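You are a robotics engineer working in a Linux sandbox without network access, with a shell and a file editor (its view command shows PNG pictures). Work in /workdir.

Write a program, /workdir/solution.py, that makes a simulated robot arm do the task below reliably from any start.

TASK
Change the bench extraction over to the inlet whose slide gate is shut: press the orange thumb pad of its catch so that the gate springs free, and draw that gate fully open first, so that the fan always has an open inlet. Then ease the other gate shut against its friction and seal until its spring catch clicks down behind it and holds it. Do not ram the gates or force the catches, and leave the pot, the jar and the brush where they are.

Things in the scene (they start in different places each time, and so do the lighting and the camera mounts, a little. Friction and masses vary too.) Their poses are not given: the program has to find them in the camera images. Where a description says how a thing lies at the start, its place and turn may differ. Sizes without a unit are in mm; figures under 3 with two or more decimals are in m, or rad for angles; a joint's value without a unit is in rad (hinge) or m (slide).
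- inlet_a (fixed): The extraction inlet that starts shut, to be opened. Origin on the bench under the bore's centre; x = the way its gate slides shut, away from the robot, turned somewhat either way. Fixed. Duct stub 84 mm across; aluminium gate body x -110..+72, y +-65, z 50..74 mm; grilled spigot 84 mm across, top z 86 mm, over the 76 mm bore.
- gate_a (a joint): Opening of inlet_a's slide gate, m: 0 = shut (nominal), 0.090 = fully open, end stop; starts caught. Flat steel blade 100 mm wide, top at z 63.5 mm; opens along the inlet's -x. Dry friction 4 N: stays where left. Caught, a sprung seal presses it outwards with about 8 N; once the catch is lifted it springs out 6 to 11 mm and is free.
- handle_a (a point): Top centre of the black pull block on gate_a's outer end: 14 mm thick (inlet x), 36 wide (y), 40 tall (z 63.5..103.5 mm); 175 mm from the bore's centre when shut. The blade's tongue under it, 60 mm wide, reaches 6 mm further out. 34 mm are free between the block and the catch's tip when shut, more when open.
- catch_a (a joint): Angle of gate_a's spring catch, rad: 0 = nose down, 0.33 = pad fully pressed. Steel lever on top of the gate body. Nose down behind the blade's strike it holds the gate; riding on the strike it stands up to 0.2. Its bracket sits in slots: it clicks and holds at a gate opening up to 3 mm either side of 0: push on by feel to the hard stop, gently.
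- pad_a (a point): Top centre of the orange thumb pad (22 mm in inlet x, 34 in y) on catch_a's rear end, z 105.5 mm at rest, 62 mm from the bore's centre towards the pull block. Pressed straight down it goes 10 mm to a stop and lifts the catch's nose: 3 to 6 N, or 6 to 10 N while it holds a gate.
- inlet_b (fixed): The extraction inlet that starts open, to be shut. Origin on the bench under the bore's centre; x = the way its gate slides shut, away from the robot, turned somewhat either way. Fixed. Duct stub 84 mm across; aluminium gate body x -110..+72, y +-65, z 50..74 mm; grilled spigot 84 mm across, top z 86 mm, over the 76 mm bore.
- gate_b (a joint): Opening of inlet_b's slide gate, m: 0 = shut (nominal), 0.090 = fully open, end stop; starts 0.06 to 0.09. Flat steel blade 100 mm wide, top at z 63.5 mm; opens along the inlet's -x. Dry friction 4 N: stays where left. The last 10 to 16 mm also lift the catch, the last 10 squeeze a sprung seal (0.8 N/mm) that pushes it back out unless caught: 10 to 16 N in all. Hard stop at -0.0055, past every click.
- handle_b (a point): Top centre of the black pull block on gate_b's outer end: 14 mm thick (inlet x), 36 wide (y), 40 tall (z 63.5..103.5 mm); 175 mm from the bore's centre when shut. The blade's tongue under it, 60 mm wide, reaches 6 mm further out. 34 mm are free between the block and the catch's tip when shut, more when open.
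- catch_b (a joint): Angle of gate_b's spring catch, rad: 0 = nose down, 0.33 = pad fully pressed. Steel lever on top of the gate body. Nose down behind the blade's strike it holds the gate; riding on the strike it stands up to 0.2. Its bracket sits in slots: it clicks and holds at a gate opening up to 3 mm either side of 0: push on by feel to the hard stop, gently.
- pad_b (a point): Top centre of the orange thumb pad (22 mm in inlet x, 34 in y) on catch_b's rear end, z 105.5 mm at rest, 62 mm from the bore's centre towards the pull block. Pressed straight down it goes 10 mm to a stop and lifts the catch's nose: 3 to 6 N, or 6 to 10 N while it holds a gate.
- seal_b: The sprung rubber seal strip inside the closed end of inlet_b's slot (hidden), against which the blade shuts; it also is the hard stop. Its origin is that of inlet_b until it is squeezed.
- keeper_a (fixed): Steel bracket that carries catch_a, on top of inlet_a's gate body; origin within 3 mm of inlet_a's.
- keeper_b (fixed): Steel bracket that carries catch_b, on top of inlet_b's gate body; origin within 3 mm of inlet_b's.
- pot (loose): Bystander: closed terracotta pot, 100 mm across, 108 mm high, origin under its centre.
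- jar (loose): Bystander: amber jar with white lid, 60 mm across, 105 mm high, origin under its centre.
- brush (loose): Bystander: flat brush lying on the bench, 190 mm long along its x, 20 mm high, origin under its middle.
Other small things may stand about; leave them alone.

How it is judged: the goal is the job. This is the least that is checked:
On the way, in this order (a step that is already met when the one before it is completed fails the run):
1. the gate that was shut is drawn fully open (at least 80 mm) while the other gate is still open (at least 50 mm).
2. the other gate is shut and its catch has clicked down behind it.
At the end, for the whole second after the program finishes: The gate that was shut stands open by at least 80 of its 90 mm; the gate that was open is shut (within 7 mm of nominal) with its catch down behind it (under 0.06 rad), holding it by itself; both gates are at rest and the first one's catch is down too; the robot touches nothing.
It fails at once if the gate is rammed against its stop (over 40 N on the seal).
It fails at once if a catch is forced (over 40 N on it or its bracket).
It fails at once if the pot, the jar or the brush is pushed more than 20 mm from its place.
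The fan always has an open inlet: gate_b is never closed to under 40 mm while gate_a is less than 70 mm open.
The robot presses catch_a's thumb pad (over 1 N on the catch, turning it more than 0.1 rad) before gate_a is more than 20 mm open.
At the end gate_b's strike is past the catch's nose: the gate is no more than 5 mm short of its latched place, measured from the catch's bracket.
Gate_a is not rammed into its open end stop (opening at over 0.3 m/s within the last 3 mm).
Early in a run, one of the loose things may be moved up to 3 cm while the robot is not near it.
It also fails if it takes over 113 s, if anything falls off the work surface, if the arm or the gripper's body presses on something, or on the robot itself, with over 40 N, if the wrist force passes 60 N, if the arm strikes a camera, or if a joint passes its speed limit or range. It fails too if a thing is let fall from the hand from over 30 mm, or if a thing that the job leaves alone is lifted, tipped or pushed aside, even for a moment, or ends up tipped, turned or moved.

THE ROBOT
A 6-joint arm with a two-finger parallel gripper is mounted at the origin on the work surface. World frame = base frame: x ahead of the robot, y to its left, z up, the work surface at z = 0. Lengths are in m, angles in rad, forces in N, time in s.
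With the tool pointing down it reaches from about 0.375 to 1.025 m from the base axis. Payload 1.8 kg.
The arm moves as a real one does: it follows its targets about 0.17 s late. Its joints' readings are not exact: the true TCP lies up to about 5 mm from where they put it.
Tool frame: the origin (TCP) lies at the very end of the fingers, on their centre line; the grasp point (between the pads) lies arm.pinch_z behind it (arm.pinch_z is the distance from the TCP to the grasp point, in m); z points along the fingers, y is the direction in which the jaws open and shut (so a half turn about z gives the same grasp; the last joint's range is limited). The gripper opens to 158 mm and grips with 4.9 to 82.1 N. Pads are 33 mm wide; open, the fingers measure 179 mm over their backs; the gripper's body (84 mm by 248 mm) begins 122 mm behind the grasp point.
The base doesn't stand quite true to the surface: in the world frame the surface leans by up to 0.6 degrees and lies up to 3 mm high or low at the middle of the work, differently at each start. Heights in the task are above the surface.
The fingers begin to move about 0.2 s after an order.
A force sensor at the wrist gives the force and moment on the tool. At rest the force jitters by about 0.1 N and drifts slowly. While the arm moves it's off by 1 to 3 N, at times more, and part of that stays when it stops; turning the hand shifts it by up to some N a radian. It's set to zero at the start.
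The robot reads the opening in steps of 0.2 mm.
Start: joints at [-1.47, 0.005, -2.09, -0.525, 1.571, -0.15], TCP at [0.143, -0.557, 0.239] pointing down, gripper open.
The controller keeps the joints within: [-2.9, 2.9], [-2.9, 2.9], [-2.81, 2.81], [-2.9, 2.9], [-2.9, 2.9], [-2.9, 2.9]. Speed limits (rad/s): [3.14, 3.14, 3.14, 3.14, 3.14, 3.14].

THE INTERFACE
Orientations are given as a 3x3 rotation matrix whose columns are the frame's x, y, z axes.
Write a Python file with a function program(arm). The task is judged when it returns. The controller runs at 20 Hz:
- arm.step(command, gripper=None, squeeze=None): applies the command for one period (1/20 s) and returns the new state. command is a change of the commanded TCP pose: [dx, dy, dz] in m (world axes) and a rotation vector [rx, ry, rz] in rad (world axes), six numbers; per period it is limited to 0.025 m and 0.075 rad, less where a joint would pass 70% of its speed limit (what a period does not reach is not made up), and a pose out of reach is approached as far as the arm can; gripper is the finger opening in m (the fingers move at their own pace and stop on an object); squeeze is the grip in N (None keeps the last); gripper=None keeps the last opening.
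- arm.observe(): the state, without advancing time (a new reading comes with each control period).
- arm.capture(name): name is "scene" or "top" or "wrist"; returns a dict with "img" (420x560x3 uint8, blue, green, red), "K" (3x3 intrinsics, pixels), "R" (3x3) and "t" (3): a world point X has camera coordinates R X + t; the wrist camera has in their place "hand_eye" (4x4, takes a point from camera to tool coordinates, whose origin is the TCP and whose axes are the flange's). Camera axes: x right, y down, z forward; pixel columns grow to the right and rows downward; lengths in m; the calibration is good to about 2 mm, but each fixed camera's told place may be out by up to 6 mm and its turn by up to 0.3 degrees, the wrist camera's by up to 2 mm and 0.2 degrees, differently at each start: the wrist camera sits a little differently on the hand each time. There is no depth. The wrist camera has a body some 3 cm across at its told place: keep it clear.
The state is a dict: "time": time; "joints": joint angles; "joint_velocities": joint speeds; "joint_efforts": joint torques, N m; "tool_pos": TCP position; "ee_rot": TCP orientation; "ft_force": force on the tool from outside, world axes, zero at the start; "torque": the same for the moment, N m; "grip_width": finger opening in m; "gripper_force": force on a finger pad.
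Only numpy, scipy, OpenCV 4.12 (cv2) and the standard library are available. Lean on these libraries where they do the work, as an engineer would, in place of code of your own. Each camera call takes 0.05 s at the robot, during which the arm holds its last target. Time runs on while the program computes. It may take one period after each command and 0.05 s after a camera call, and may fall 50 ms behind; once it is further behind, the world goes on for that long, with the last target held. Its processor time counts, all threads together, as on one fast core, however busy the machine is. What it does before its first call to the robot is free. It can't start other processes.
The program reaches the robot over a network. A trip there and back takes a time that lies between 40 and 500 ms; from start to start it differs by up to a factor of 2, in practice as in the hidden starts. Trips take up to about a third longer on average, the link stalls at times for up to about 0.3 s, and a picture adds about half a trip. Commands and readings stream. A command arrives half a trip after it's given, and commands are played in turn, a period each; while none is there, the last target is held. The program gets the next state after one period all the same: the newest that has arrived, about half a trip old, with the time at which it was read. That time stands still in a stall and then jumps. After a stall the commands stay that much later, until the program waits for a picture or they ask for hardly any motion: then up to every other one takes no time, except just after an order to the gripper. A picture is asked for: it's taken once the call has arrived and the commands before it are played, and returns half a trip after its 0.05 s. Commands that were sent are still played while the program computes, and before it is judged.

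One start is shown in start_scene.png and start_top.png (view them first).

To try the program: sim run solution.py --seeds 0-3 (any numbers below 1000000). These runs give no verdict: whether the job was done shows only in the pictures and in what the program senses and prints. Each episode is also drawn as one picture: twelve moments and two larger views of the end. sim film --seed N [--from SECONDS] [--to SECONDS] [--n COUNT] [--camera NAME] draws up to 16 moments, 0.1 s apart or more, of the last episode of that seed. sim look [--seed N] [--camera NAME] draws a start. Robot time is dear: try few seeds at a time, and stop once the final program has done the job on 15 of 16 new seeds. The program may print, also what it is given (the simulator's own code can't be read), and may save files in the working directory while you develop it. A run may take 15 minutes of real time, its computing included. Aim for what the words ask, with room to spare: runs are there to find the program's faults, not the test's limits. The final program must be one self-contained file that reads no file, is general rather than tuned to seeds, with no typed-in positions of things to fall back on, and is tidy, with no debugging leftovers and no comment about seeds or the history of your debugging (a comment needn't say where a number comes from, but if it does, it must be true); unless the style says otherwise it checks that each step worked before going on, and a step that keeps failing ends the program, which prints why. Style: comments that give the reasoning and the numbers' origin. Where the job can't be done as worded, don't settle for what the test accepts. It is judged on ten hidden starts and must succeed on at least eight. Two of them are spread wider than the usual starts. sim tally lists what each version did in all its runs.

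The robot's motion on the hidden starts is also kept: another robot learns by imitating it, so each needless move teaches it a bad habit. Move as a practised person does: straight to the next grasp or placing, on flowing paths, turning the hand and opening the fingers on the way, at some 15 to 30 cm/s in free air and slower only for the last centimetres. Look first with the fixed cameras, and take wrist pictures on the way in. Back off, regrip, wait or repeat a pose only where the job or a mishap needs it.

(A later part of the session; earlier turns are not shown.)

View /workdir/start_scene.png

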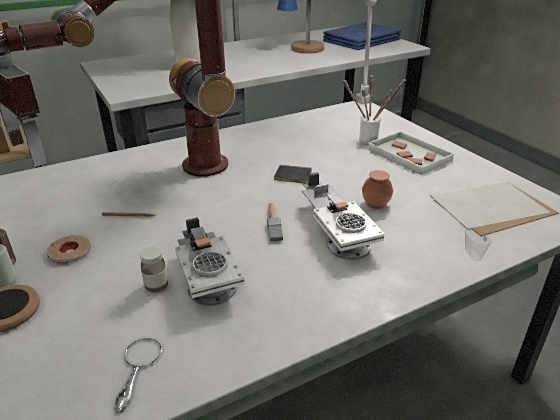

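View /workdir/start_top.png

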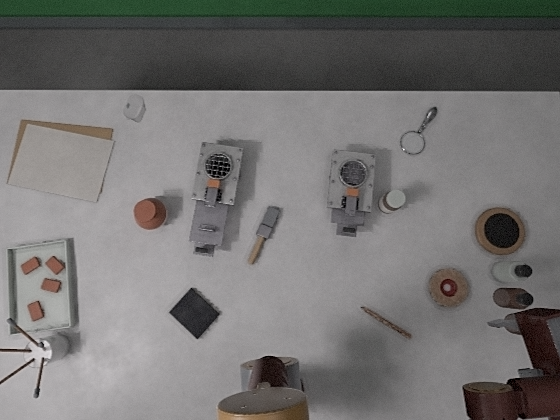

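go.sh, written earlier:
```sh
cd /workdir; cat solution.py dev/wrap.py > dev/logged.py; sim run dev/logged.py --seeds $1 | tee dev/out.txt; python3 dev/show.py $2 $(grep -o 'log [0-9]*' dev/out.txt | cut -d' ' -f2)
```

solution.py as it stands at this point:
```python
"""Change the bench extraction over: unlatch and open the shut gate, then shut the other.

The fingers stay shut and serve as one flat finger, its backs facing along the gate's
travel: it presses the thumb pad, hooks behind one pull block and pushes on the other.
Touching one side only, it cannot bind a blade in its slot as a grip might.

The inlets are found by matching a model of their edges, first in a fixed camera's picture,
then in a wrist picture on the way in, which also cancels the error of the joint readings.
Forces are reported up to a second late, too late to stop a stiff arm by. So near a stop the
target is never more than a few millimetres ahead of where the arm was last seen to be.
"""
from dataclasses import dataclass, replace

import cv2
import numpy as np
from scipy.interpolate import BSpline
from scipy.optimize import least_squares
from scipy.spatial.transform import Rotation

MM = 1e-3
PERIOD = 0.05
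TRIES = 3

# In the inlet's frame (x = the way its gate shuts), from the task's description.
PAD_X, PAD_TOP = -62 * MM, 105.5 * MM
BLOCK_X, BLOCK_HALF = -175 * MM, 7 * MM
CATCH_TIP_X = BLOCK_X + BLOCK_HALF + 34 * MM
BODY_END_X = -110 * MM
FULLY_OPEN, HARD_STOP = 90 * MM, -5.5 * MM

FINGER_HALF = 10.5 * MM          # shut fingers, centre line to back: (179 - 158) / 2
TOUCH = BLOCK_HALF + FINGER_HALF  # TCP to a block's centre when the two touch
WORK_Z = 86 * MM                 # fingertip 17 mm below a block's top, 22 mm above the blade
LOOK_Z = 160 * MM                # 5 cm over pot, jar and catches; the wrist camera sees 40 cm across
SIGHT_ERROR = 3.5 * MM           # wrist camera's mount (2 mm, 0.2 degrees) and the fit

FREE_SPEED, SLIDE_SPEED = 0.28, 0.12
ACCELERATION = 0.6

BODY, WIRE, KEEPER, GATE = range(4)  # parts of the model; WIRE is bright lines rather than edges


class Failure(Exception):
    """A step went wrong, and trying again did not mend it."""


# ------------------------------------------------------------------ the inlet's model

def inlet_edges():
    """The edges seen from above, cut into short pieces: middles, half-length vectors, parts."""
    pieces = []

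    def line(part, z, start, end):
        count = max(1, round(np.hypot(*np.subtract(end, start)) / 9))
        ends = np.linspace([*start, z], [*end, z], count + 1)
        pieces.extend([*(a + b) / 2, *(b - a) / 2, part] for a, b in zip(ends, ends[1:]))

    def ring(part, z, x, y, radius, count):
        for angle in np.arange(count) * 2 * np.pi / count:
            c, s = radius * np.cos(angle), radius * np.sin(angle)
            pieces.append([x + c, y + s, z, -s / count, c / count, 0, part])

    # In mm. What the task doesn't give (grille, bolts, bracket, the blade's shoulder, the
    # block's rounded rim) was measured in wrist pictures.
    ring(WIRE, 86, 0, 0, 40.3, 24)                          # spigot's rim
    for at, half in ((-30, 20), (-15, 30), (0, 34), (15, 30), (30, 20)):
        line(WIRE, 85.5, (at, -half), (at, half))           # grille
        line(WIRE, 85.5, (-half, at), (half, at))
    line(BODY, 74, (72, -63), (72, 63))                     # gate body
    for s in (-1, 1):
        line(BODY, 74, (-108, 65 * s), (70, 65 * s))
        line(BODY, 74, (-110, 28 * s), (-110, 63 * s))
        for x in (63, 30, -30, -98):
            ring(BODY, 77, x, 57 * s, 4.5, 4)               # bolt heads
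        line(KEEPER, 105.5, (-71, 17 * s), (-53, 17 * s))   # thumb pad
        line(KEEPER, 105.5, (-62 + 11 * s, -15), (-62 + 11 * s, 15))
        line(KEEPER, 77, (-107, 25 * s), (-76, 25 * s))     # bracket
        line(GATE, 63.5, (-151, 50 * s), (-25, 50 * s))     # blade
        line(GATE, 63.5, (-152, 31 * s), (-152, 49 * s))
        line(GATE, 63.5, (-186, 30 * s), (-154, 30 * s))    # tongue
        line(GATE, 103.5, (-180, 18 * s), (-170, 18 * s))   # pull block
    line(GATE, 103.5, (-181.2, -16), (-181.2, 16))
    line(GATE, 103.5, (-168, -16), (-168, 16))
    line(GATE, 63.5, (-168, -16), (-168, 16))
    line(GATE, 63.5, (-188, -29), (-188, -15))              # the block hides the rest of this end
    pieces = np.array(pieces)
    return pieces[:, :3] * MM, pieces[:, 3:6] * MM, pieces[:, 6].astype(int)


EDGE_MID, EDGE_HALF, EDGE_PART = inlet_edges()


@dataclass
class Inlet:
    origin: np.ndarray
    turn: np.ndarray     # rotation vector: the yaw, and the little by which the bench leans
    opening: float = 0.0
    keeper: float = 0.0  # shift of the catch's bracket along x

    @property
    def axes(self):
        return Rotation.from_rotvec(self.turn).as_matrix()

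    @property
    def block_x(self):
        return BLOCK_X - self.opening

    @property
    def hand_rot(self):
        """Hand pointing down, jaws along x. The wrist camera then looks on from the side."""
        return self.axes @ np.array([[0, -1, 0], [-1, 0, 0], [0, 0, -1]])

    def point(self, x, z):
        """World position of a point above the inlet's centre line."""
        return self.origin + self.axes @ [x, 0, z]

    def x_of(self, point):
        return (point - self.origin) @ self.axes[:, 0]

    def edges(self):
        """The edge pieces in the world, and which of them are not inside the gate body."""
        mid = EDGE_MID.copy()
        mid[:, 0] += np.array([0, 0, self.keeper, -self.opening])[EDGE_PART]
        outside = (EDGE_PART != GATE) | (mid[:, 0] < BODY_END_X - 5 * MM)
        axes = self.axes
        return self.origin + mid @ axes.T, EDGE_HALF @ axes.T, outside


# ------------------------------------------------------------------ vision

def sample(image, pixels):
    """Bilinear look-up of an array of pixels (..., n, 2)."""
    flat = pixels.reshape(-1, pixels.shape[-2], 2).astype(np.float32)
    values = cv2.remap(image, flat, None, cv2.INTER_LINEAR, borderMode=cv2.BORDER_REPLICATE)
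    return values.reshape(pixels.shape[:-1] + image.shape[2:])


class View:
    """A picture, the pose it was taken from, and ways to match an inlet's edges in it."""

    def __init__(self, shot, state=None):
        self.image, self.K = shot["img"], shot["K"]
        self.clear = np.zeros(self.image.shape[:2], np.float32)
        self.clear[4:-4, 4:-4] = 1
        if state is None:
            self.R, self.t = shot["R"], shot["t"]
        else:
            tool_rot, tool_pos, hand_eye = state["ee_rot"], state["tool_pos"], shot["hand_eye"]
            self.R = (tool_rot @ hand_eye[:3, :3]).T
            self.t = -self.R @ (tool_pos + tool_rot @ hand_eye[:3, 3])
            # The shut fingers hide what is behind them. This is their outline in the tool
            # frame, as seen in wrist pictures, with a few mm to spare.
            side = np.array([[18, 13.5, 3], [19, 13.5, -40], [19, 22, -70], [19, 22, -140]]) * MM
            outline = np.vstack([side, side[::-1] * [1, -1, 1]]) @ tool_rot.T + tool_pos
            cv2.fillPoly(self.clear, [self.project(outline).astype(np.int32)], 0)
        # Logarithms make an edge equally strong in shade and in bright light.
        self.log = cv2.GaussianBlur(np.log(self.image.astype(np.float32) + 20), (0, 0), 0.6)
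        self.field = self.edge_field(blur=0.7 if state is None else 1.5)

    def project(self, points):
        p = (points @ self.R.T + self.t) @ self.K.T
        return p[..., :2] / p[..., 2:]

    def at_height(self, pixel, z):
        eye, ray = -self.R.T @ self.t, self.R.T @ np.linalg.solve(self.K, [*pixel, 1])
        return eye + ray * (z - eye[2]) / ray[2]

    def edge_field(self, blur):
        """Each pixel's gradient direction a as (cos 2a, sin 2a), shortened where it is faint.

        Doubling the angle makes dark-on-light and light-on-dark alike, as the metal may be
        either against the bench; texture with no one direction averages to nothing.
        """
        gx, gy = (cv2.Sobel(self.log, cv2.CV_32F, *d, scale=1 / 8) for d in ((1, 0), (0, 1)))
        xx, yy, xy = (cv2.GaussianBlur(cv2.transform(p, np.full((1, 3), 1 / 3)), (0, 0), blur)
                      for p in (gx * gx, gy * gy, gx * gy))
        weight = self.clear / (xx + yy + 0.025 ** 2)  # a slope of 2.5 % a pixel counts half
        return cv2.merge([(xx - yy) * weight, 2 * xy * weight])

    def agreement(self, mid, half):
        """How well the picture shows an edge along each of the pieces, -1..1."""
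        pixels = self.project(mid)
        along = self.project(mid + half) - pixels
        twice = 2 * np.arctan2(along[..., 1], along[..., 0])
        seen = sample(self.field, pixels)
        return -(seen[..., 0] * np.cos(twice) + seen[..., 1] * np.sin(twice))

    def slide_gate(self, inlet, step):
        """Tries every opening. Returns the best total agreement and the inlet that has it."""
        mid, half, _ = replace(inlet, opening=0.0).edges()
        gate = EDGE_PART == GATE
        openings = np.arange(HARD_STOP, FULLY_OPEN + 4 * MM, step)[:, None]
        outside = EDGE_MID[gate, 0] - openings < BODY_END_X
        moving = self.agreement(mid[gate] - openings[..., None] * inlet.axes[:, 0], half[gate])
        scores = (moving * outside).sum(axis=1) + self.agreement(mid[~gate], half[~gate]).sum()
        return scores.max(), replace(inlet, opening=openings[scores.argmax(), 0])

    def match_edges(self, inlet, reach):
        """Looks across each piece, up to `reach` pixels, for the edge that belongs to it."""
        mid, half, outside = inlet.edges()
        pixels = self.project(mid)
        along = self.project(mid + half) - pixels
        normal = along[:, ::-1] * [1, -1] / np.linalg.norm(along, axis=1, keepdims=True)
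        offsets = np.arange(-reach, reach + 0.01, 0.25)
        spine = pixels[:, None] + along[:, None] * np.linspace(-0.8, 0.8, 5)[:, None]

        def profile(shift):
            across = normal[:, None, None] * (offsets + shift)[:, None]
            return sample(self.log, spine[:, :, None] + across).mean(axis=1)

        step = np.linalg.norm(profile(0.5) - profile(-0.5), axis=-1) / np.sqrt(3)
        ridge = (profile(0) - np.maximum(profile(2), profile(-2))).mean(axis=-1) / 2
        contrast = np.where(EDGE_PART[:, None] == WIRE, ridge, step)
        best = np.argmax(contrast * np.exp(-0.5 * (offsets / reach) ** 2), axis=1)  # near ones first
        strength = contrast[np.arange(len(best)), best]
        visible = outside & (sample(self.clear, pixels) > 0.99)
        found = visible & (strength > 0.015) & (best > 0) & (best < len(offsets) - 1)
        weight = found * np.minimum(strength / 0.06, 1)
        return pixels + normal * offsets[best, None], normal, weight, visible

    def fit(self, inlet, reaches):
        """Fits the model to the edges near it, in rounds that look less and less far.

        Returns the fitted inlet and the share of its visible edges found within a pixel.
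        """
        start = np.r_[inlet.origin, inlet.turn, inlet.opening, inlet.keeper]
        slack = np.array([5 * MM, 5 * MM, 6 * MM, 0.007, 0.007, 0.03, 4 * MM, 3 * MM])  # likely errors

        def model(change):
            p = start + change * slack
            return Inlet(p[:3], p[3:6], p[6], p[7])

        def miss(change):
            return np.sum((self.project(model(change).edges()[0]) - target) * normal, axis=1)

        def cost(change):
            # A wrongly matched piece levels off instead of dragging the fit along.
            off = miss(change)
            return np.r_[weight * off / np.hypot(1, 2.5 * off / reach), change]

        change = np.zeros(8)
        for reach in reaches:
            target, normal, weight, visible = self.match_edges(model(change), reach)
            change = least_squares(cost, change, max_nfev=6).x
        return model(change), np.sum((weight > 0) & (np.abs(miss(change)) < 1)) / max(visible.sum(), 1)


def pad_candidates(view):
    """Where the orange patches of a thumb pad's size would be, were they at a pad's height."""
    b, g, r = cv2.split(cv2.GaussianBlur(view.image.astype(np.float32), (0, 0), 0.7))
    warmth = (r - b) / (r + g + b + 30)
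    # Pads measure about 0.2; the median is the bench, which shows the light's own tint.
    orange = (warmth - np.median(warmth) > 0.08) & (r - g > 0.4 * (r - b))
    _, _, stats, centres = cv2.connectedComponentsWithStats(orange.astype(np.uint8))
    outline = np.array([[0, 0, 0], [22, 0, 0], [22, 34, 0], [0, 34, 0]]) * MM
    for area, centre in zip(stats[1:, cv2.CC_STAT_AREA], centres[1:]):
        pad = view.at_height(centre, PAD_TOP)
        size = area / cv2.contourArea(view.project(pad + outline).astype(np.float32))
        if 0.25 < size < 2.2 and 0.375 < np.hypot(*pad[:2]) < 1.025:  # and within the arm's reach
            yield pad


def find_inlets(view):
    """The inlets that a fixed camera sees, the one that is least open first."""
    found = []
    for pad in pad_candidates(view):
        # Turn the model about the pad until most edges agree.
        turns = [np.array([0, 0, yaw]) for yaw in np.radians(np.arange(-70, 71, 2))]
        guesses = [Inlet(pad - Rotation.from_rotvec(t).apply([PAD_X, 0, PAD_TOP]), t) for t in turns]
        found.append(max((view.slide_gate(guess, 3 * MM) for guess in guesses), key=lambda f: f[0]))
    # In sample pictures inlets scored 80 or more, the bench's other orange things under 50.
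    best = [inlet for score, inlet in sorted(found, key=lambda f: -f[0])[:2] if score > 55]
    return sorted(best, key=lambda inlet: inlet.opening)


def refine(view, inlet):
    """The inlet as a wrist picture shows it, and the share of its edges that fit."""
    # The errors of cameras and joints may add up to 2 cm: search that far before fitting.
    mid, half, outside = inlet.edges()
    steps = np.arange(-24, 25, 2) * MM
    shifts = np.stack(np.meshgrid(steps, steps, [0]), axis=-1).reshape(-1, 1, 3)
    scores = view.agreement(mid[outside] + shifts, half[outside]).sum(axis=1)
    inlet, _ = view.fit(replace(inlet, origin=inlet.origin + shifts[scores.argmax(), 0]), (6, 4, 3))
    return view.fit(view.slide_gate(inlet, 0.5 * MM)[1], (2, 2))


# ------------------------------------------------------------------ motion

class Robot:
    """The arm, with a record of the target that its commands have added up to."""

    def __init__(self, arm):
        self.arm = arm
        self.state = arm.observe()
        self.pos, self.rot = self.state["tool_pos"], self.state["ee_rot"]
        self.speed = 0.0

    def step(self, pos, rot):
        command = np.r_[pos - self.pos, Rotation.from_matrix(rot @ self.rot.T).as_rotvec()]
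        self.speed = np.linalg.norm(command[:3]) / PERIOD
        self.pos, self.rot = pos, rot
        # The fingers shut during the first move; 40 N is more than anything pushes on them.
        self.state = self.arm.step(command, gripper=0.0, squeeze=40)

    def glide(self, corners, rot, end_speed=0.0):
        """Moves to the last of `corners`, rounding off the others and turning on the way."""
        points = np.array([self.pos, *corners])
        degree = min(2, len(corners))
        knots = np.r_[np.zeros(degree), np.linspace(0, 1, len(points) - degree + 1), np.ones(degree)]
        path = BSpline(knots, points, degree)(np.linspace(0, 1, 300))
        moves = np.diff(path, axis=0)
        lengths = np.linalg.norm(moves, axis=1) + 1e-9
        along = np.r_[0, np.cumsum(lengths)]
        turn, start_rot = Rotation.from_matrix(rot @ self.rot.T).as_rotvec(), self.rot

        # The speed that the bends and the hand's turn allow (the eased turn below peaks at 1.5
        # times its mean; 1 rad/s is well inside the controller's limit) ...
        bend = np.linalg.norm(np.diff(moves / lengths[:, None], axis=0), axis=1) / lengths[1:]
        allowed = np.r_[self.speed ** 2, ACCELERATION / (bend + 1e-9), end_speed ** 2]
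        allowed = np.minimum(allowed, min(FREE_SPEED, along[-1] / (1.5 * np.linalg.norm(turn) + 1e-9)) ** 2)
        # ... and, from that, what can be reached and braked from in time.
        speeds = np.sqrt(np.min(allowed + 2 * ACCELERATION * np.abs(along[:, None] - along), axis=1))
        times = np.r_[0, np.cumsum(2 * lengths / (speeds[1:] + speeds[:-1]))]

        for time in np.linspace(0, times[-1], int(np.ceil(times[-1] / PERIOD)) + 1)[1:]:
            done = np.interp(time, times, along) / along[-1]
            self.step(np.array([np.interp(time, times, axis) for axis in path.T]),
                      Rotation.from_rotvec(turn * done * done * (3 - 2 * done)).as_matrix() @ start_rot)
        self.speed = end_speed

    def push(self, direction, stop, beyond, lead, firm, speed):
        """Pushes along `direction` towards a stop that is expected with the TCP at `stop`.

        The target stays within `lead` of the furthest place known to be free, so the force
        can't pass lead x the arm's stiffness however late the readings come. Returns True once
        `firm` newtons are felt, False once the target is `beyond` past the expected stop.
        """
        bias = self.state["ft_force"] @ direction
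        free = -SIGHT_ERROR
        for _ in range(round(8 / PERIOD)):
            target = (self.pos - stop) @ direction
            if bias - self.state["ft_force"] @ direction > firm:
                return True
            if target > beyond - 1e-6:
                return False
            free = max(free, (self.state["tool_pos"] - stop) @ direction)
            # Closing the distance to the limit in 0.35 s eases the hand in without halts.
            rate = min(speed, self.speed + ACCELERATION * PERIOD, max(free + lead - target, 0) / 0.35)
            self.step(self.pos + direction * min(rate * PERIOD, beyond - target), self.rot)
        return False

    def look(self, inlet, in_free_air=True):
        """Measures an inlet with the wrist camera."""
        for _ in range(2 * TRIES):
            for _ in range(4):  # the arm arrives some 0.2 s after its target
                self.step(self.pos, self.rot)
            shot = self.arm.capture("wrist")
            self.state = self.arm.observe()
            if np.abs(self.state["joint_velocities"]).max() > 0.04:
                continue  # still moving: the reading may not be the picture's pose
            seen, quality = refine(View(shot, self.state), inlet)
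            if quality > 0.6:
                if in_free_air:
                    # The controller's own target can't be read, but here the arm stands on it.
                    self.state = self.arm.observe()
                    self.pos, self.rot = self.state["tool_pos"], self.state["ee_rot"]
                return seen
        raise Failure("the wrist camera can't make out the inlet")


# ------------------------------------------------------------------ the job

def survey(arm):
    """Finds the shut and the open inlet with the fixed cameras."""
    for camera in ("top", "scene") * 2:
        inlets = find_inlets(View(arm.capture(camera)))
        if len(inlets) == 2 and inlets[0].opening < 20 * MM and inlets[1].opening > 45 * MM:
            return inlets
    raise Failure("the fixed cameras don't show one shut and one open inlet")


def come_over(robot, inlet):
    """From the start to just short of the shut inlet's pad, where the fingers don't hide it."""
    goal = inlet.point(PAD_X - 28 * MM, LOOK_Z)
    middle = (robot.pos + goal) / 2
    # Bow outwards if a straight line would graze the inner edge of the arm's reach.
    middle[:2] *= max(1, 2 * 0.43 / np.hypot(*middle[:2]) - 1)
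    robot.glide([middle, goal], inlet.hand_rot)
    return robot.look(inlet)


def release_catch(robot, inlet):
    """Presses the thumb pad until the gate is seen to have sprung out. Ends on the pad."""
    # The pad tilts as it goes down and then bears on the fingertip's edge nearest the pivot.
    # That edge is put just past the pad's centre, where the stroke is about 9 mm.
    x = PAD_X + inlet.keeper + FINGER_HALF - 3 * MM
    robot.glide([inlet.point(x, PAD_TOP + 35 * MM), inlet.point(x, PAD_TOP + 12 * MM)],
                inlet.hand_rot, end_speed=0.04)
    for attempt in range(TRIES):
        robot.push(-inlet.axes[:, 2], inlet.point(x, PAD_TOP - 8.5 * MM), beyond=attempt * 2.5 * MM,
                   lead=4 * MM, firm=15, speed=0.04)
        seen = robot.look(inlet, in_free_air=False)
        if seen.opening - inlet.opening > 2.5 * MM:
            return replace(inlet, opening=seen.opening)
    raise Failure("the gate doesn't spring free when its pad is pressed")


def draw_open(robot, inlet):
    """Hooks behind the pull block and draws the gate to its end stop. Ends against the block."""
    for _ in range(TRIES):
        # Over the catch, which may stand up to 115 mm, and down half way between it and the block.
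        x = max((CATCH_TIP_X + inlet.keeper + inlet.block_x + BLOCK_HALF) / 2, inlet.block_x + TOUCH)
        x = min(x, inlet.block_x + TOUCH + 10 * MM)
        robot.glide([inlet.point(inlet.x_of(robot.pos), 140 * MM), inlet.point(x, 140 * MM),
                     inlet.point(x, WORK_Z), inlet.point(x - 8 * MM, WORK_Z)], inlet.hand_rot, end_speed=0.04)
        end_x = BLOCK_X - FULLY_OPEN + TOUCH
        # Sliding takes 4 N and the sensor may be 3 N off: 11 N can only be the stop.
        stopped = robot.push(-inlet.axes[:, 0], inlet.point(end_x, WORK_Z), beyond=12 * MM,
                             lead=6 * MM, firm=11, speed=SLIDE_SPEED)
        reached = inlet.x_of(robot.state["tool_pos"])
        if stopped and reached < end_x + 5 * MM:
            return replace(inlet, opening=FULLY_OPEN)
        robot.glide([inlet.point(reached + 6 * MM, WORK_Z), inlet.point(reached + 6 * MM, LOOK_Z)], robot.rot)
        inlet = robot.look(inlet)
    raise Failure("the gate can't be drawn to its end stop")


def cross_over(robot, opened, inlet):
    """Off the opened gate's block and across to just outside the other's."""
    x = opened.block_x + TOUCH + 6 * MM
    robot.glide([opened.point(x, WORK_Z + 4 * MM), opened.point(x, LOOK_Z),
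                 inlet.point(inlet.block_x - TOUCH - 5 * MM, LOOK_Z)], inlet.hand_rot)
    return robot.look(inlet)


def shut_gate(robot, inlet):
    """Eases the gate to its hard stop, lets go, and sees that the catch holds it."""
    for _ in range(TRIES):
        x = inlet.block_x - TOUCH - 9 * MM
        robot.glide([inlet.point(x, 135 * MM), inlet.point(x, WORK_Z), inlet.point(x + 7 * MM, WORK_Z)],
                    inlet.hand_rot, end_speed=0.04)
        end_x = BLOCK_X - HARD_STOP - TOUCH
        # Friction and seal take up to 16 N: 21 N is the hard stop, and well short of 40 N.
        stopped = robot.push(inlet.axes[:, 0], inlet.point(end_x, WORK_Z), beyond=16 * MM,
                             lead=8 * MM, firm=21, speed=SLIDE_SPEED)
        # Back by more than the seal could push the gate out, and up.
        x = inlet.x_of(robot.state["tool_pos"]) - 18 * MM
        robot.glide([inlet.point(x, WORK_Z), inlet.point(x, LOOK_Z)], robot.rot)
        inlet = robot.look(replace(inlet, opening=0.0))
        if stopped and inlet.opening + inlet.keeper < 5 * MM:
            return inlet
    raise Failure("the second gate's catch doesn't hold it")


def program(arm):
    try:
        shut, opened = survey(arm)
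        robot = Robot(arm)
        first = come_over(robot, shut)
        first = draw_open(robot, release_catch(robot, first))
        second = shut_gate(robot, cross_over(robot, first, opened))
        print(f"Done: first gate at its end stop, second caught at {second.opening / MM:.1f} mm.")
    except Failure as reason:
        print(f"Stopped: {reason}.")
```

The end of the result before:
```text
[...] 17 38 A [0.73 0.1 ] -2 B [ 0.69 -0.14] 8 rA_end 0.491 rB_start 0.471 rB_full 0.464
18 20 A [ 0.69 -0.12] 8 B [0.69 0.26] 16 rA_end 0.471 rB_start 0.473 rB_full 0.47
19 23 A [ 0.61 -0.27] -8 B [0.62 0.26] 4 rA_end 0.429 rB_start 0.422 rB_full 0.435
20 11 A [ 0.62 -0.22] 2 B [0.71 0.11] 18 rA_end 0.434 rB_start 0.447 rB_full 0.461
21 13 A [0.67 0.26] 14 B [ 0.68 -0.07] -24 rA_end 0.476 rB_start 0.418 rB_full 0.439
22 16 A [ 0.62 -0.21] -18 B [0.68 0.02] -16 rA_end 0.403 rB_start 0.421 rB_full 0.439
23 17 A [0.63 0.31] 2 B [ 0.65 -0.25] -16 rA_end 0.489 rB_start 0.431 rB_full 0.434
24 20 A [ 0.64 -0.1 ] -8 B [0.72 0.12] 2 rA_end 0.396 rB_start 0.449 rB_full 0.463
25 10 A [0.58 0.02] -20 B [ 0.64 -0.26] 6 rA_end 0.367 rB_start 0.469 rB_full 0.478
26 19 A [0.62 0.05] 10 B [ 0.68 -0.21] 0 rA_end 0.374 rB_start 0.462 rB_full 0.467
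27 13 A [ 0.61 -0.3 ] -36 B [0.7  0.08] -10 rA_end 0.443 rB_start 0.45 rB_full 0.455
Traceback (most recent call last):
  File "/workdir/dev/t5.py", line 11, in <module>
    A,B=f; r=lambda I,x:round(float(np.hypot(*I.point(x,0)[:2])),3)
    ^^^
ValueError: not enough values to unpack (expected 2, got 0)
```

```bash
cd /workdir; python3 - <<'E'
s=open('solution.py').read()
def rep(a,b):
    global s
    assert s.count(a)==1,(a,s.count(a)); s=s.replace(a,b)
def between(a,b,new):
    global s
    i=s.index(a); j=s.index(b,i); s=s[:i]+new+s[j:]
rep("from dataclasses import","from collections import deque\nfrom dataclasses import")
rep("SIGHT_ERROR = 3.5 * MM           # wrist camera's mount (2 mm, 0.2 degrees) and the fit\n",
"SIGHT_ERROR = 3 * MM             # from the wrist camera's mount: 2 mm and 0.2 degrees\nINNER_REACH = 0.375              # from the base axis, with the hand upright\n")
rep("ACCELERATION = 0.6\n","""ACCELERATION, GENTLE_BRAKING = 0.6, 0.12
# N/m, measured at the TCP: with the fingertip sticking to what it pushes, and sliding on it.
STIFF, SOFT = 6000, 2000
""")
rep("0.375 < np.hypot","INNER_REACH < np.hypot")
between("        self.speed = 0.0\n","    def glide",'''        self.speed = 0.0
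        self.targets = deque([self.pos] * 40, maxlen=40)  # newest first
        self.delays = deque([20], maxlen=10)              # periods from a target to its reading

    def step(self, pos, rot):
        command = np.r_[pos - self.pos, Rotation.from_matrix(rot @ self.rot.T).as_rotvec()]
        self.speed = np.linalg.norm(command[:3]) / PERIOD
        self.pos, self.rot = pos, rot
        self.targets.appendleft(pos)
        before = self.state["tool_pos"]
        # The fingers shut during the first move; 40 N is more than anything pushes on them.
        self.state = self.arm.step(command, gripper=0.0, squeeze=40)
        now = self.state["tool_pos"]
        if np.linalg.norm(now - before) > 3 * MM:  # fast enough to tell which target this answers
            self.delays.append(np.argmin(np.linalg.norm(np.array(self.targets) - now, axis=1)))

''')
between("    def push(","    def look(",'''    def push(self, direction, stop, beyond, firm, most, speed):
        """Pushes along `direction` towards a stop that is expected with the TCP at `stop`.

        The target only goes so far that, were the stop right at the end of what is known to be
        free, the force would rise to about `most`. Returns True once `firm` is felt, False once
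        the target is `beyond` past the expected stop.
        """
        bias = self.state["ft_force"]
        read_at = None
        for _ in range(round(10 / PERIOD)):
            target = (self.pos - stop) @ direction
            force = (bias - self.state["ft_force"]) @ direction
            if force > firm:
                return True
            if target > beyond - 1e-6:
                break
            if self.state["time"] != read_at:  # no further while the link stalls
                read_at = self.state["time"]
                seen = (self.state["tool_pos"] - stop) @ direction
                answered = (self.targets[max(self.delays)] - stop) @ direction
                give = np.clip(answered - seen, 0, max(force, 0) / SOFT)  # how far the arm yields
                limit = max(seen, -SIGHT_ERROR) + give + (most - force) / STIFF
            room = max(limit - target, 0)
            # Taking up the room over 0.2 s keeps the last millimetres from going in jerks.
            rate = min(speed, self.speed + ACCELERATION * PERIOD, np.sqrt(2 * GENTLE_BRAKING * room), room / 0.2)
            self.step(self.pos + direction * min(rate * PERIOD, beyond - target), self.rot)
        return False

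''')
rep("""beyond=attempt * 2.5 * MM,
                   lead=4 * MM, firm=15, speed=0.04)""","""beyond=(attempt + 1) * 2 * MM,
                   firm=15, most=21, speed=0.04)""")
between("def draw_open","def cross_over",'''def let_go(inlet, x):
    """Corners for leaving a block: straight back to x first, so as not to rub on it, then up."""
    return [inlet.point(x, z) for z in (WORK_Z, WORK_Z + 8 * MM, LOOK_Z)]


def draw_open(robot, inlet):
    """Hooks behind the pull block and draws the gate to its end stop. Ends against the block."""
    end_x = BLOCK_X - FULLY_OPEN + TOUCH
    for _ in range(TRIES):
        end = inlet.point(end_x, WORK_Z)
        # Where the stroke ends close to the base, leaning the long hand outwards gives the elbow room.
        lean = np.clip((INNER_REACH - np.hypot(*end[:2])) / 0.4, 0, 0.15)
        rot = Rotation.from_rotvec(lean * inlet.axes[:, 1]).as_matrix() @ inlet.hand_rot
        # Over the catch, which stands up to 115 mm when lifted, and down into the gap behind the
        # block: in its middle if it is narrow, else 10 mm from the block.
        x = min((CATCH_TIP_X + inlet.keeper + inlet.block_x + BLOCK_HALF) / 2, inlet.block_x + TOUCH + 10 * MM)
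        robot.glide([inlet.point(inlet.x_of(robot.pos), 140 * MM), inlet.point(x, 140 * MM),
                     inlet.point(x, WORK_Z), inlet.point(x - 8 * MM, WORK_Z)], rot, end_speed=0.04)
        # Sliding takes 4 N and the sensor may be 3 N off: 11 N is the stop.
        stopped = robot.push(-inlet.axes[:, 0], end, beyond=10 * MM, firm=11, most=21, speed=SLIDE_SPEED)
        reached = inlet.x_of(robot.state["tool_pos"])
        if stopped and reached < end_x + 5 * MM:
            return replace(inlet, opening=FULLY_OPEN)
        robot.glide(let_go(inlet, reached + 8 * MM), inlet.hand_rot)
        inlet = robot.look(inlet)
    raise Failure("the gate can't be drawn to its end stop")


''')
between("    x = opened.block_x + TOUCH + 6","    return robot.look(inlet)\n\n\ndef shut",'''    robot.glide([*let_go(opened, opened.block_x + TOUCH + 10 * MM),
                 inlet.point(inlet.block_x - TOUCH - 5 * MM, LOOK_Z)], inlet.hand_rot)
''')
rep("""    for _ in range(TRIES):
        x = inlet.block_x - TOUCH - 9""","""    for attempt in range(TRIES):
        x = inlet.block_x - TOUCH - 9""")
rep("""beyond=16 * MM,
                             lead=8 * MM, firm=21, speed=SLIDE_SPEED)""","""beyond=18 * MM,
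                             firm=21 + 2 * attempt, most=29 + attempt, speed=SLIDE_SPEED)""")
rep("""        x = inlet.x_of(robot.state["tool_pos"]) - 18 * MM
        robot.glide([inlet.point(x, WORK_Z), inlet.point(x, LOOK_Z)], robot.rot)
""","""        robot.glide(let_go(inlet, inlet.x_of(robot.state["tool_pos"]) - 18 * MM), robot.rot)
""")
open('solution.py','w').write(s)
E
bash dev/go.sh 13 -v
```

```text
seed 13: ran (22.51 s, 0.51 s of it while the program computed)
  peaks (forces smoothed over 0.04 s; joint_speed as a share of its limit): {'wrist_N': 33.91, 'joint_speed': 0.36}
  printed:
    Done: first gate at its end stop, second caught at 3.0 mm.
    log 46990
seed 13 drawn, picture: /workdir/pics/film_5_13.png
1 run
== 46990
 pic top 0 0.38 jv 0.005
 pic wrist 59 4.09 jv 0.01 [587.5 -15.9  -5. ] [ 0.3  0.1 10.9] g=2.1 k=0.2 q=0.88 moved [-6.7 -1.2 -5. ]
 pic wrist 103 6.9 jv 0.001 [585.4 -16.   -4. ] [ 0.3  0.3 11.1] g=8.0 k=1.5 q=0.83 moved [-2.1 -0.2  1. ]
 pic wrist 245 14.68 jv 0.027 [614.7 262.   -3.5] [  0.    0.1 -10.9] g=72.8 k=-2.2 q=0.88 moved [-4.7  2.6 -3.5]
 pic wrist 356 20.96 jv 0.008 [612.3 258.8  -4.7] [  0.1   0.5 -10.9] g=3.0 k=-1.9 q=0.95 moved [-2.3 -3.2 -1.2]
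 min r 0.349 min q3 -2.73 q6 2.32
  ('glide', 0, 55) 0.53
  ('look', 55, 59) 3.35
  ('glide', 59, 71) 4.22
 push False t=4.8 n=28 Fmax=6.6 at x=-4.7 cmdmax=2.0 |F|max=10.8 bias=-0.4
    67 4.62 cmd  -32.8 meas  -74.8 F  -0.6 [-27.6 -13.7   0. ] [ 0.   0.4 -0.2] 
    69 4.72 cmd  -23.2 meas  -74.4 F  -0.4 [-26.8 -13.4   0. ] [-0.7 -0.1  0. ] 
    71 4.83 cmd  -18.5 meas  -71.5 F  -0.0 [-23.4 -12.2   0. ] [-0.7  0.4  0.4] 
    73 4.92 cmd  -14.5 meas  -65.7 F   0.2 [-18.8 -10.5  -0. ] [-0.5  0.1  0.7] 
    75 5.02 cmd  -10.5 meas  -54.4 F  -0.1 [-11.2  -6.8  -0. ] [-0.   0.1  0.3] 
    77 5.12 cmd   -6.5 meas  -39.1 F  -1.2 [-4.8 -3.4 -0. ] [ 0.9  0.5 -0.8] 
    79 5.23 cmd   -3.4 meas  -27.2 F  -2.0 [-1.1 -1.5 -0. ] [ 0.2  0.9 -1.6] 
    81 5.34 cmd   -1.6 meas  -22.5 F  -0.2 [ 3.1 -1.2 -0. ] [0.8 0.4 0.3] 
    83 5.44 cmd   -0.7 meas  -18.2 F  -0.6 [ 3.3 -0.8 -0. ] [-0.3  1.  -0.2] 
    85 5.54 cmd   -0.1 meas  -12.9 F  -0.4 [ 1.8 -0.3 -0. ] [0.1 0.5 0. ] 
    87 5.62 cmd    0.2 meas  -10.0 F   5.2 [ 2.2 -0.2 -0. ] [-2.7  1.   5.6] 
    89 5.72 cmd    0.2 meas   -7.5 F   3.9 [ 3.4  0.1 -0. ] [2.1 1.2 4.4] 
    91 5.83 cmd    0.7 meas   -5.5 F   3.4 [ 4.1  0.3 -0. ] [5.1 1.4 3.8] 
    93 5.92 cmd    1.0 meas   -4.3 F   4.9 [ 4.4  0.3 -0. ] [5.4 1.2 5.4] 
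    95 6.03 cmd    1.6 meas   -3.7 F   6.0 [ 4.5  0.4 -0. ] [5.2 1.6 6.4] 
    97 6.08 cmd    2.0 meas   -3.4 F   5.9 [ 4.6  0.4 -0. ] [5.5 1.6 6.3] 
    99 6.23 cmd    2.0 meas   -3.0 F   6.3 [ 4.7  0.4 -0. ] [5.2 1.7 6.7] *
    101 6.32 cmd    2.0 meas   -2.7 F   6.2 [ 4.8  0.4 -0. ] [5.4 1.8 6.6] *
    103 7.07 cmd    1.2 meas   -1.5 F   6.1 [ 5.1  0.5 -0. ] [5.6 1.8 6.5] *
    105 7.15 cmd   -4.7 meas   -1.5 F   6.2 [ 5.1  0.5 -0. ] [5.9 1.8 6.6] *
    107 7.24 cmd  -16.3 meas   -1.6 F   6.1 [ 5.1  0.5 -0. ] [5.8 1.8 6.5] *
    109 7.38 cmd  -29.0 meas   -1.5 F   6.2 [ 5.1  0.5 -0. ] [5.7 1.8 6.7] *
    111 7.47 cmd  -37.6 meas   -1.6 F   6.2 [ 5.1  0.4 -0. ] [5.7 1.7 6.6] *
    113 7.57 cmd  -42.4 meas   -2.0 F   5.1 [ 4.9  0.5 -0. ] [7.8 1.4 5.5] *
    115 7.62 cmd  -42.5 meas   -4.7 F   6.6 [ 4.1  0.3 -0. ] [8.1 1.2 7. ] *
    117 7.75 cmd  -38.9 meas  -10.5 F  -1.4 [-7.3  1.8  0. ] [-0.5  0.4 -1. ] *
    119 7.82 cmd  -32.0 meas  -18.0 F  -2.0 [-10.7   2.8   0. ] [ 0.8  2.  -1.5] *
  ('look', 99, 103) 6.23
  ('glide', 103, 129) 7.07
 push True t=8.3 n=63 Fmax=14.7 at x=0.7 cmdmax=4.7 |F|max=20.6 bias=0.1
    125 8.18 cmd  -90.2 meas -130.3 F   0.0 [-0.7  3.9 49.7] [-0.2  0.9  0. ] 
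    127 8.28 cmd  -86.4 meas -113.5 F  -0.7 [-0.7  4.2 46.2] [-1.1  1.5  0.2] 
    129 8.34 cmd  -80.5 meas -104.4 F  -0.1 [-0.7  4.  42.2] [-0.3  0.9  0.3] 
    131 8.40 cmd  -69.5 meas  -98.2 F  -0.3 [-0.7  3.9 37.4] [-0.6  1.2 -1.5] 
    133 8.49 cmd  -57.5 meas  -95.8 F   0.4 [-0.4  2.1 31.8] [0.2 0.9 1.2] 
    135 8.62 cmd  -46.0 meas  -92.1 F   1.1 [-0.3  1.5 15.4] [ 1.   0.6 -0.4] 
    137 8.71 cmd  -35.8 meas  -88.6 F   0.3 [-0.3  1.7  6.7] [ 0.2  0.3 -0.8] 
    139 8.86 cmd  -26.8 meas  -81.4 F   1.9 [-0.2  1.   0.9] [1.7 0.9 0.7] 
    141 8.95 cmd  -19.1 meas  -73.9 F   5.8 [-0.2  1.1  0.1] [ 5.7  0.8 -4.4] 
    143 9.07 cmd  -12.7 meas  -60.6 F   4.8 [-0.2  1.1  0.1] [ 4.6  1.1 -1.1] 
    145 9.17 cmd   -7.6 meas  -49.2 F   5.2 [-0.2  1.1  0.2] [ 4.9  1.9 -2.6] 
    147 9.23 cmd   -4.4 meas  -42.1 F   4.9 [-0.2  1.   0.2] [ 4.5  2.2 -3.8] 
    149 9.33 cmd   -2.2 meas  -32.7 F   4.0 [-0.2  1.   0.3] [ 3.4  3.2 -4.4] 
    151 9.38 cmd   -0.5 meas  -28.8 F   4.3 [-0.1  0.7  0.7] [ 3.6  3.8 -3.4] 
    153 9.56 cmd    0.1 meas  -16.3 F   4.6 [-0.1  0.6  0.8] [ 3.8  4.4 -1.6] 
    155 9.62 cmd    0.1 meas  -13.0 F   4.6 [-0.1  0.6  0.8] [ 3.7  4.7 -0.8] 
    157 9.78 cmd    0.1 meas   -6.8 F   4.5 [-0.1  0.6  0.8] [ 3.6  4.7 -0.5] 
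    159 9.82 cmd    0.1 meas   -5.7 F   4.0 [-0.1  0.6  0.8] [ 3.1  4.5 -0.5] 
    161 9.92 cmd    0.1 meas   -3.5 F   4.5 [-0.1  0.6  0.8] [ 3.7  4.7 -0.3] 
    163 10.05 cmd    0.2 meas   -2.0 F   4.1 [-0.1  0.5  0.8] [ 3.2  4.7 -0.4] 
    165 10.14 cmd    1.0 meas   -1.7 F   4.2 [-0.1  0.5  0.8] [ 3.3  4.6 -0.4] 
    167 10.25 cmd    1.8 meas   -1.6 F   4.1 [-0.1  0.5  0.8] [ 3.2  4.9 -0.1] 
    169 10.36 cmd    2.3 meas   -1.6 F   4.1 [-0.1  0.5  0.8] [ 3.2  4.8 -0.3] 
    171 10.47 cmd    2.6 meas   -1.5 F   4.2 [-0.1  0.5  0.8] [ 3.2  4.9 -0.3] 
    173 10.57 cmd    2.7 meas   -1.1 F   4.0 [-0.1  0.6  0.8] [ 3.1  4.9 -0.1] 
    175 10.65 cmd    2.8 meas   -0.8 F   4.3 [-0.1  0.5  0.8] [ 3.4  4.6 -0.3] 
    177 10.73 cmd    2.9 meas   -0.4 F   4.2 [-0.1  0.5  0.8] [ 3.3  4.8 -0.4] 
    179 10.88 cmd    3.2 meas    0.4 F   4.3 [-0.1  0.5  0.8] [ 3.4  4.7 -0.3] 
    181 10.97 cmd    3.7 meas    0.7 F   5.0 [-0.1  0.5  0.9] [ 4.1  4.7 -1.1] 
    183 11.07 cmd    4.2 meas    0.7 F   6.8 [-0.1  0.6  0.9] [ 6.1  4.  -4.3] 
    185 11.14 cmd    4.5 meas    0.7 F   7.6 [-0.1  0.6  0.9] [ 7.   3.8 -5.5] 
    187 11.28 cmd    4.6 meas    0.7 F   9.1 [-0.1  0.6  1. ] [ 8.6  3.2 -7.7] 
    189 11.36 cmd    4.7 meas    0.7 F   9.5 [-0.1  0.6  1.1] [ 9.   3.  -8.2] 
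    191 11.45 cmd    4.7 meas    0.7 F  11.0 [-0.1  0.6  1.3] [10.6  3.  -9.8] 
    193 11.56 cmd    1.7 meas    0.7 F  12.2 [-0.1  0.6  1.5] [ 11.9   2.8 -11. ] *
    195 11.62 cmd   -6.3 meas    0.7 F  12.8 [-0.1  0.6  1.6] [ 12.4   2.8 -11.8] *
    197 11.76 cmd  -10.0 meas    0.7 F  13.9 [-0.1  0.6  1.7] [ 13.6   2.6 -13.4] *
    199 11.86 cmd  -10.0 meas    0.7 F  14.7 [-0.1  0.6  1.7] [ 14.5   2.  -14.4] *
    201 11.96 cmd  -10.0 meas    0.7 F  14.6 [-0.1  0.6  1.7] [ 14.4   1.9 -14.4] *
    203 12.06 cmd  -10.0 meas    0.7 F   5.0 [-0.1  0.3  1.4] [3.9 5.6 1.8] *
    205 12.18 cmd  -10.1 meas   -0.5 F  -0.2 [ 0.6 -3.1  1.3] [-0.1 -0.5 -0.4] *
    207 12.25 cmd  -11.3 meas   -4.1 F   0.3 [ 0.6 -3.2  3.4] [0.2 0.2 0.2] *
    209 12.37 cmd  -14.0 meas   -5.1 F   0.2 [ 0.3 -1.3  7. ] [-0.   0.8 -1.6] *
    211 12.46 cmd  -18.0 meas   -5.7 F   0.1 [ 0.2 -1.1 15.8] [-0.   0.5 -0.9] *
  ('glide', 192, 241) 11.51
  ('look', 241, 245) 13.95
  ('glide', 245, 260) 14.78
 push True t=15.6 n=71 Fmax=24.4 at x=0.7 cmdmax=6.2 |F|max=33.5 bias=-0.5
    256 15.43 cmd  -85.6 meas  -73.6 F  -1.1 [ 1.1  5.4 77.2] [0.9 1.1 0.5] 
    258 15.53 cmd  -82.3 meas  -74.8 F  -1.3 [ 1.3  6.3 72.3] [1.  1.1 1.1] 
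    260 15.63 cmd  -76.8 meas  -80.2 F  -0.5 [ 1.   4.6 58. ] [ 0.   0.  -0.8] 
    262 15.73 cmd  -65.8 meas  -83.0 F  -0.5 [ 0.9  4.6 42. ] [0.2 1.2 0.3] 
    264 15.82 cmd  -53.8 meas  -84.7 F  -0.4 [ 0.7  3.7 26.2] [ 0.   0.3 -0.5] 
    266 15.90 cmd  -42.5 meas  -84.8 F  -1.0 [ 0.7  3.5 15.6] [ 0.6  0.4 -1. ] 
    268 16.00 cmd  -32.5 meas  -84.2 F  -0.3 [0.8 4.2 6.3] [ 0.1  1.2 -1.4] 
    270 16.13 cmd  -23.7 meas  -79.9 F  -0.3 [0.6 3.1 0.8] [-0.1  0.4 -0.2] 
    272 16.23 cmd  -16.2 meas  -73.8 F   5.1 [ 0.4  2.2 -1.3] [-5.8 -0.3  2.2] 
    274 16.32 cmd  -10.1 meas  -62.0 F   4.4 [ 0.4  2.2 -1.3] [-4.9  0.5 -1.8] 
    276 16.42 cmd   -5.4 meas  -51.5 F   4.1 [ 0.4  2.3 -1.4] [-4.6  0.3 -3.4] 
    278 16.48 cmd   -2.4 meas  -45.9 F   4.1 [ 0.5  2.3 -1.4] [-4.6  0.4 -3.6] 
    280 16.61 cmd   -0.5 meas  -33.5 F   4.1 [ 0.5  2.4 -1.2] [-4.4  1.1 -4.9] 
    282 16.73 cmd    0.2 meas  -22.2 F   3.3 [ 0.5  2.7 -0.4] [-3.6  1.1 -4.7] 
    284 16.81 cmd    0.5 meas  -17.3 F   8.3 [ 0.5  2.8 -0.3] [-9.  -0.   0.4] 
    286 16.91 cmd    0.5 meas  -11.9 F   7.0 [ 0.5  2.8 -0.3] [-7.5  0.4  0.2] 
    288 17.01 cmd    0.6 meas   -7.4 F   5.5 [ 0.5  2.8 -0.3] [-5.8  1.5 -3.8] 
    290 17.13 cmd    0.6 meas   -4.6 F  11.2 [ 0.6  2.9 -0.4] [-12.   -0.7   3.4] 
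    292 17.23 cmd    0.9 meas   -3.5 F  12.2 [ 0.6  2.9 -0.4] [-13.   -0.6   4.7] 
    294 17.31 cmd    1.5 meas   -3.0 F  12.3 [ 0.6  2.9 -0.4] [-13.1  -0.7   4.8] 
    296 17.42 cmd    2.1 meas   -2.8 F  12.7 [ 0.6  2.9 -0.4] [-13.6  -0.8   5.4] 
    298 17.52 cmd    2.6 meas   -2.7 F  12.8 [ 0.6  2.9 -0.4] [-13.7  -0.7   5.4] 
    300 17.62 cmd    2.9 meas   -2.6 F  12.9 [ 0.6  2.9 -0.4] [-13.8  -1.    5.5] 
    302 17.65 cmd    3.0 meas   -2.6 F  13.0 [ 0.6  2.9 -0.4] [-13.9  -0.9   5.7] 
    304 17.82 cmd    3.1 meas   -1.9 F  13.7 [ 0.6  2.9 -0.4] [-14.7  -1.4   6.1] 
    306 17.93 cmd    3.2 meas   -1.4 F  14.0 [ 0.6  2.9 -0.5] [-15.   -1.5   6.7] 
    308 17.98 cmd    3.5 meas   -1.1 F  14.2 [ 0.6  2.9 -0.5] [-15.2  -1.5   7. ] 
    310 18.06 cmd    3.9 meas   -0.9 F  14.2 [ 0.6  2.9 -0.4] [-15.2  -1.5   7.4] 
    312 18.21 cmd    4.3 meas   -0.6 F  14.5 [ 0.6  2.9 -0.5] [-15.5  -1.6   7.5] 
    314 18.32 cmd    4.7 meas   -0.5 F  14.7 [ 0.6  2.9 -0.5] [-15.7  -1.7   7.6] 
    316 18.42 cmd    5.0 meas   -0.4 F  14.6 [ 0.6  2.9 -0.5] [-15.7  -1.7   7.8] 
    318 18.51 cmd    5.2 meas   -0.2 F  14.8 [ 0.6  2.9 -0.5] [-15.9  -1.9   7.8] 
    320 18.62 cmd    5.4 meas    0.1 F  15.0 [ 0.6  2.9 -0.5] [-16.1  -1.9   8.1] 
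    322 18.73 cmd    5.5 meas    0.5 F  15.1 [ 0.6  2.9 -0.5] [-16.3  -2.1   8.5] 
    324 18.82 cmd    5.7 meas    0.6 F  17.3 [ 0.6  2.9 -0.5] [-18.6  -2.7  10.9] 
    326 18.90 cmd    5.9 meas    0.6 F  18.9 [ 0.6  2.9 -0.5] [-20.3  -3.3  13.3] 
    328 19.01 cmd    6.1 meas    0.6 F  20.1 [ 0.6  2.9 -0.5] [-21.7  -3.7  14.6] 
    330 19.12 cmd    6.2 meas    0.6 F  21.0 [ 0.6  2.9 -0.6] [-22.7  -4.1  15.9] 
    332 19.17 cmd    3.3 meas    0.7 F  21.6 [ 0.6  2.9 -0.6] [-23.2  -4.2  16.5] *
    334 19.23 cmd   -5.3 meas    0.7 F  22.0 [ 0.6  2.9 -0.6] [-23.7  -4.3  17.3] *
    336 19.38 cmd  -14.5 meas    0.7 F  23.2 [ 0.6  2.9 -0.6] [-25.1  -4.9  19. ] *
    338 19.51 cmd  -17.4 meas    0.7 F  24.4 [ 0.6  2.9 -0.6] [-26.4  -5.2  20. ] *
    340 19.61 cmd  -17.4 meas    0.7 F  24.3 [ 0.6  2.9 -0.6] [-26.2  -5.4  20.1] *
    342 19.68 cmd  -17.4 meas    0.7 F  24.3 [ 0.6  2.9 -0.6] [-26.2  -5.2  20.1] *
    344 19.83 cmd  -17.4 meas   -3.1 F   4.1 [ 0.5  2.8 -0.3] [-3.8  4.5 -3.5] *
    346 19.88 cmd  -17.4 meas   -6.3 F   3.6 [0.4 2.3 0.2] [-3.3  4.1 -3.4] *
    348 19.98 cmd  -17.4 meas   -7.6 F  -1.2 [0.2 1.  3.4] [ 0.9  0.8 -0.9] *
    350 20.12 cmd  -17.4 meas  -11.2 F   0.2 [ 0.3  1.6 10.9] [-0.6  0.6 -1.1] *
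  ('glide', 331, 352) 19.17
  ('look', 352, 356) 20.23
```

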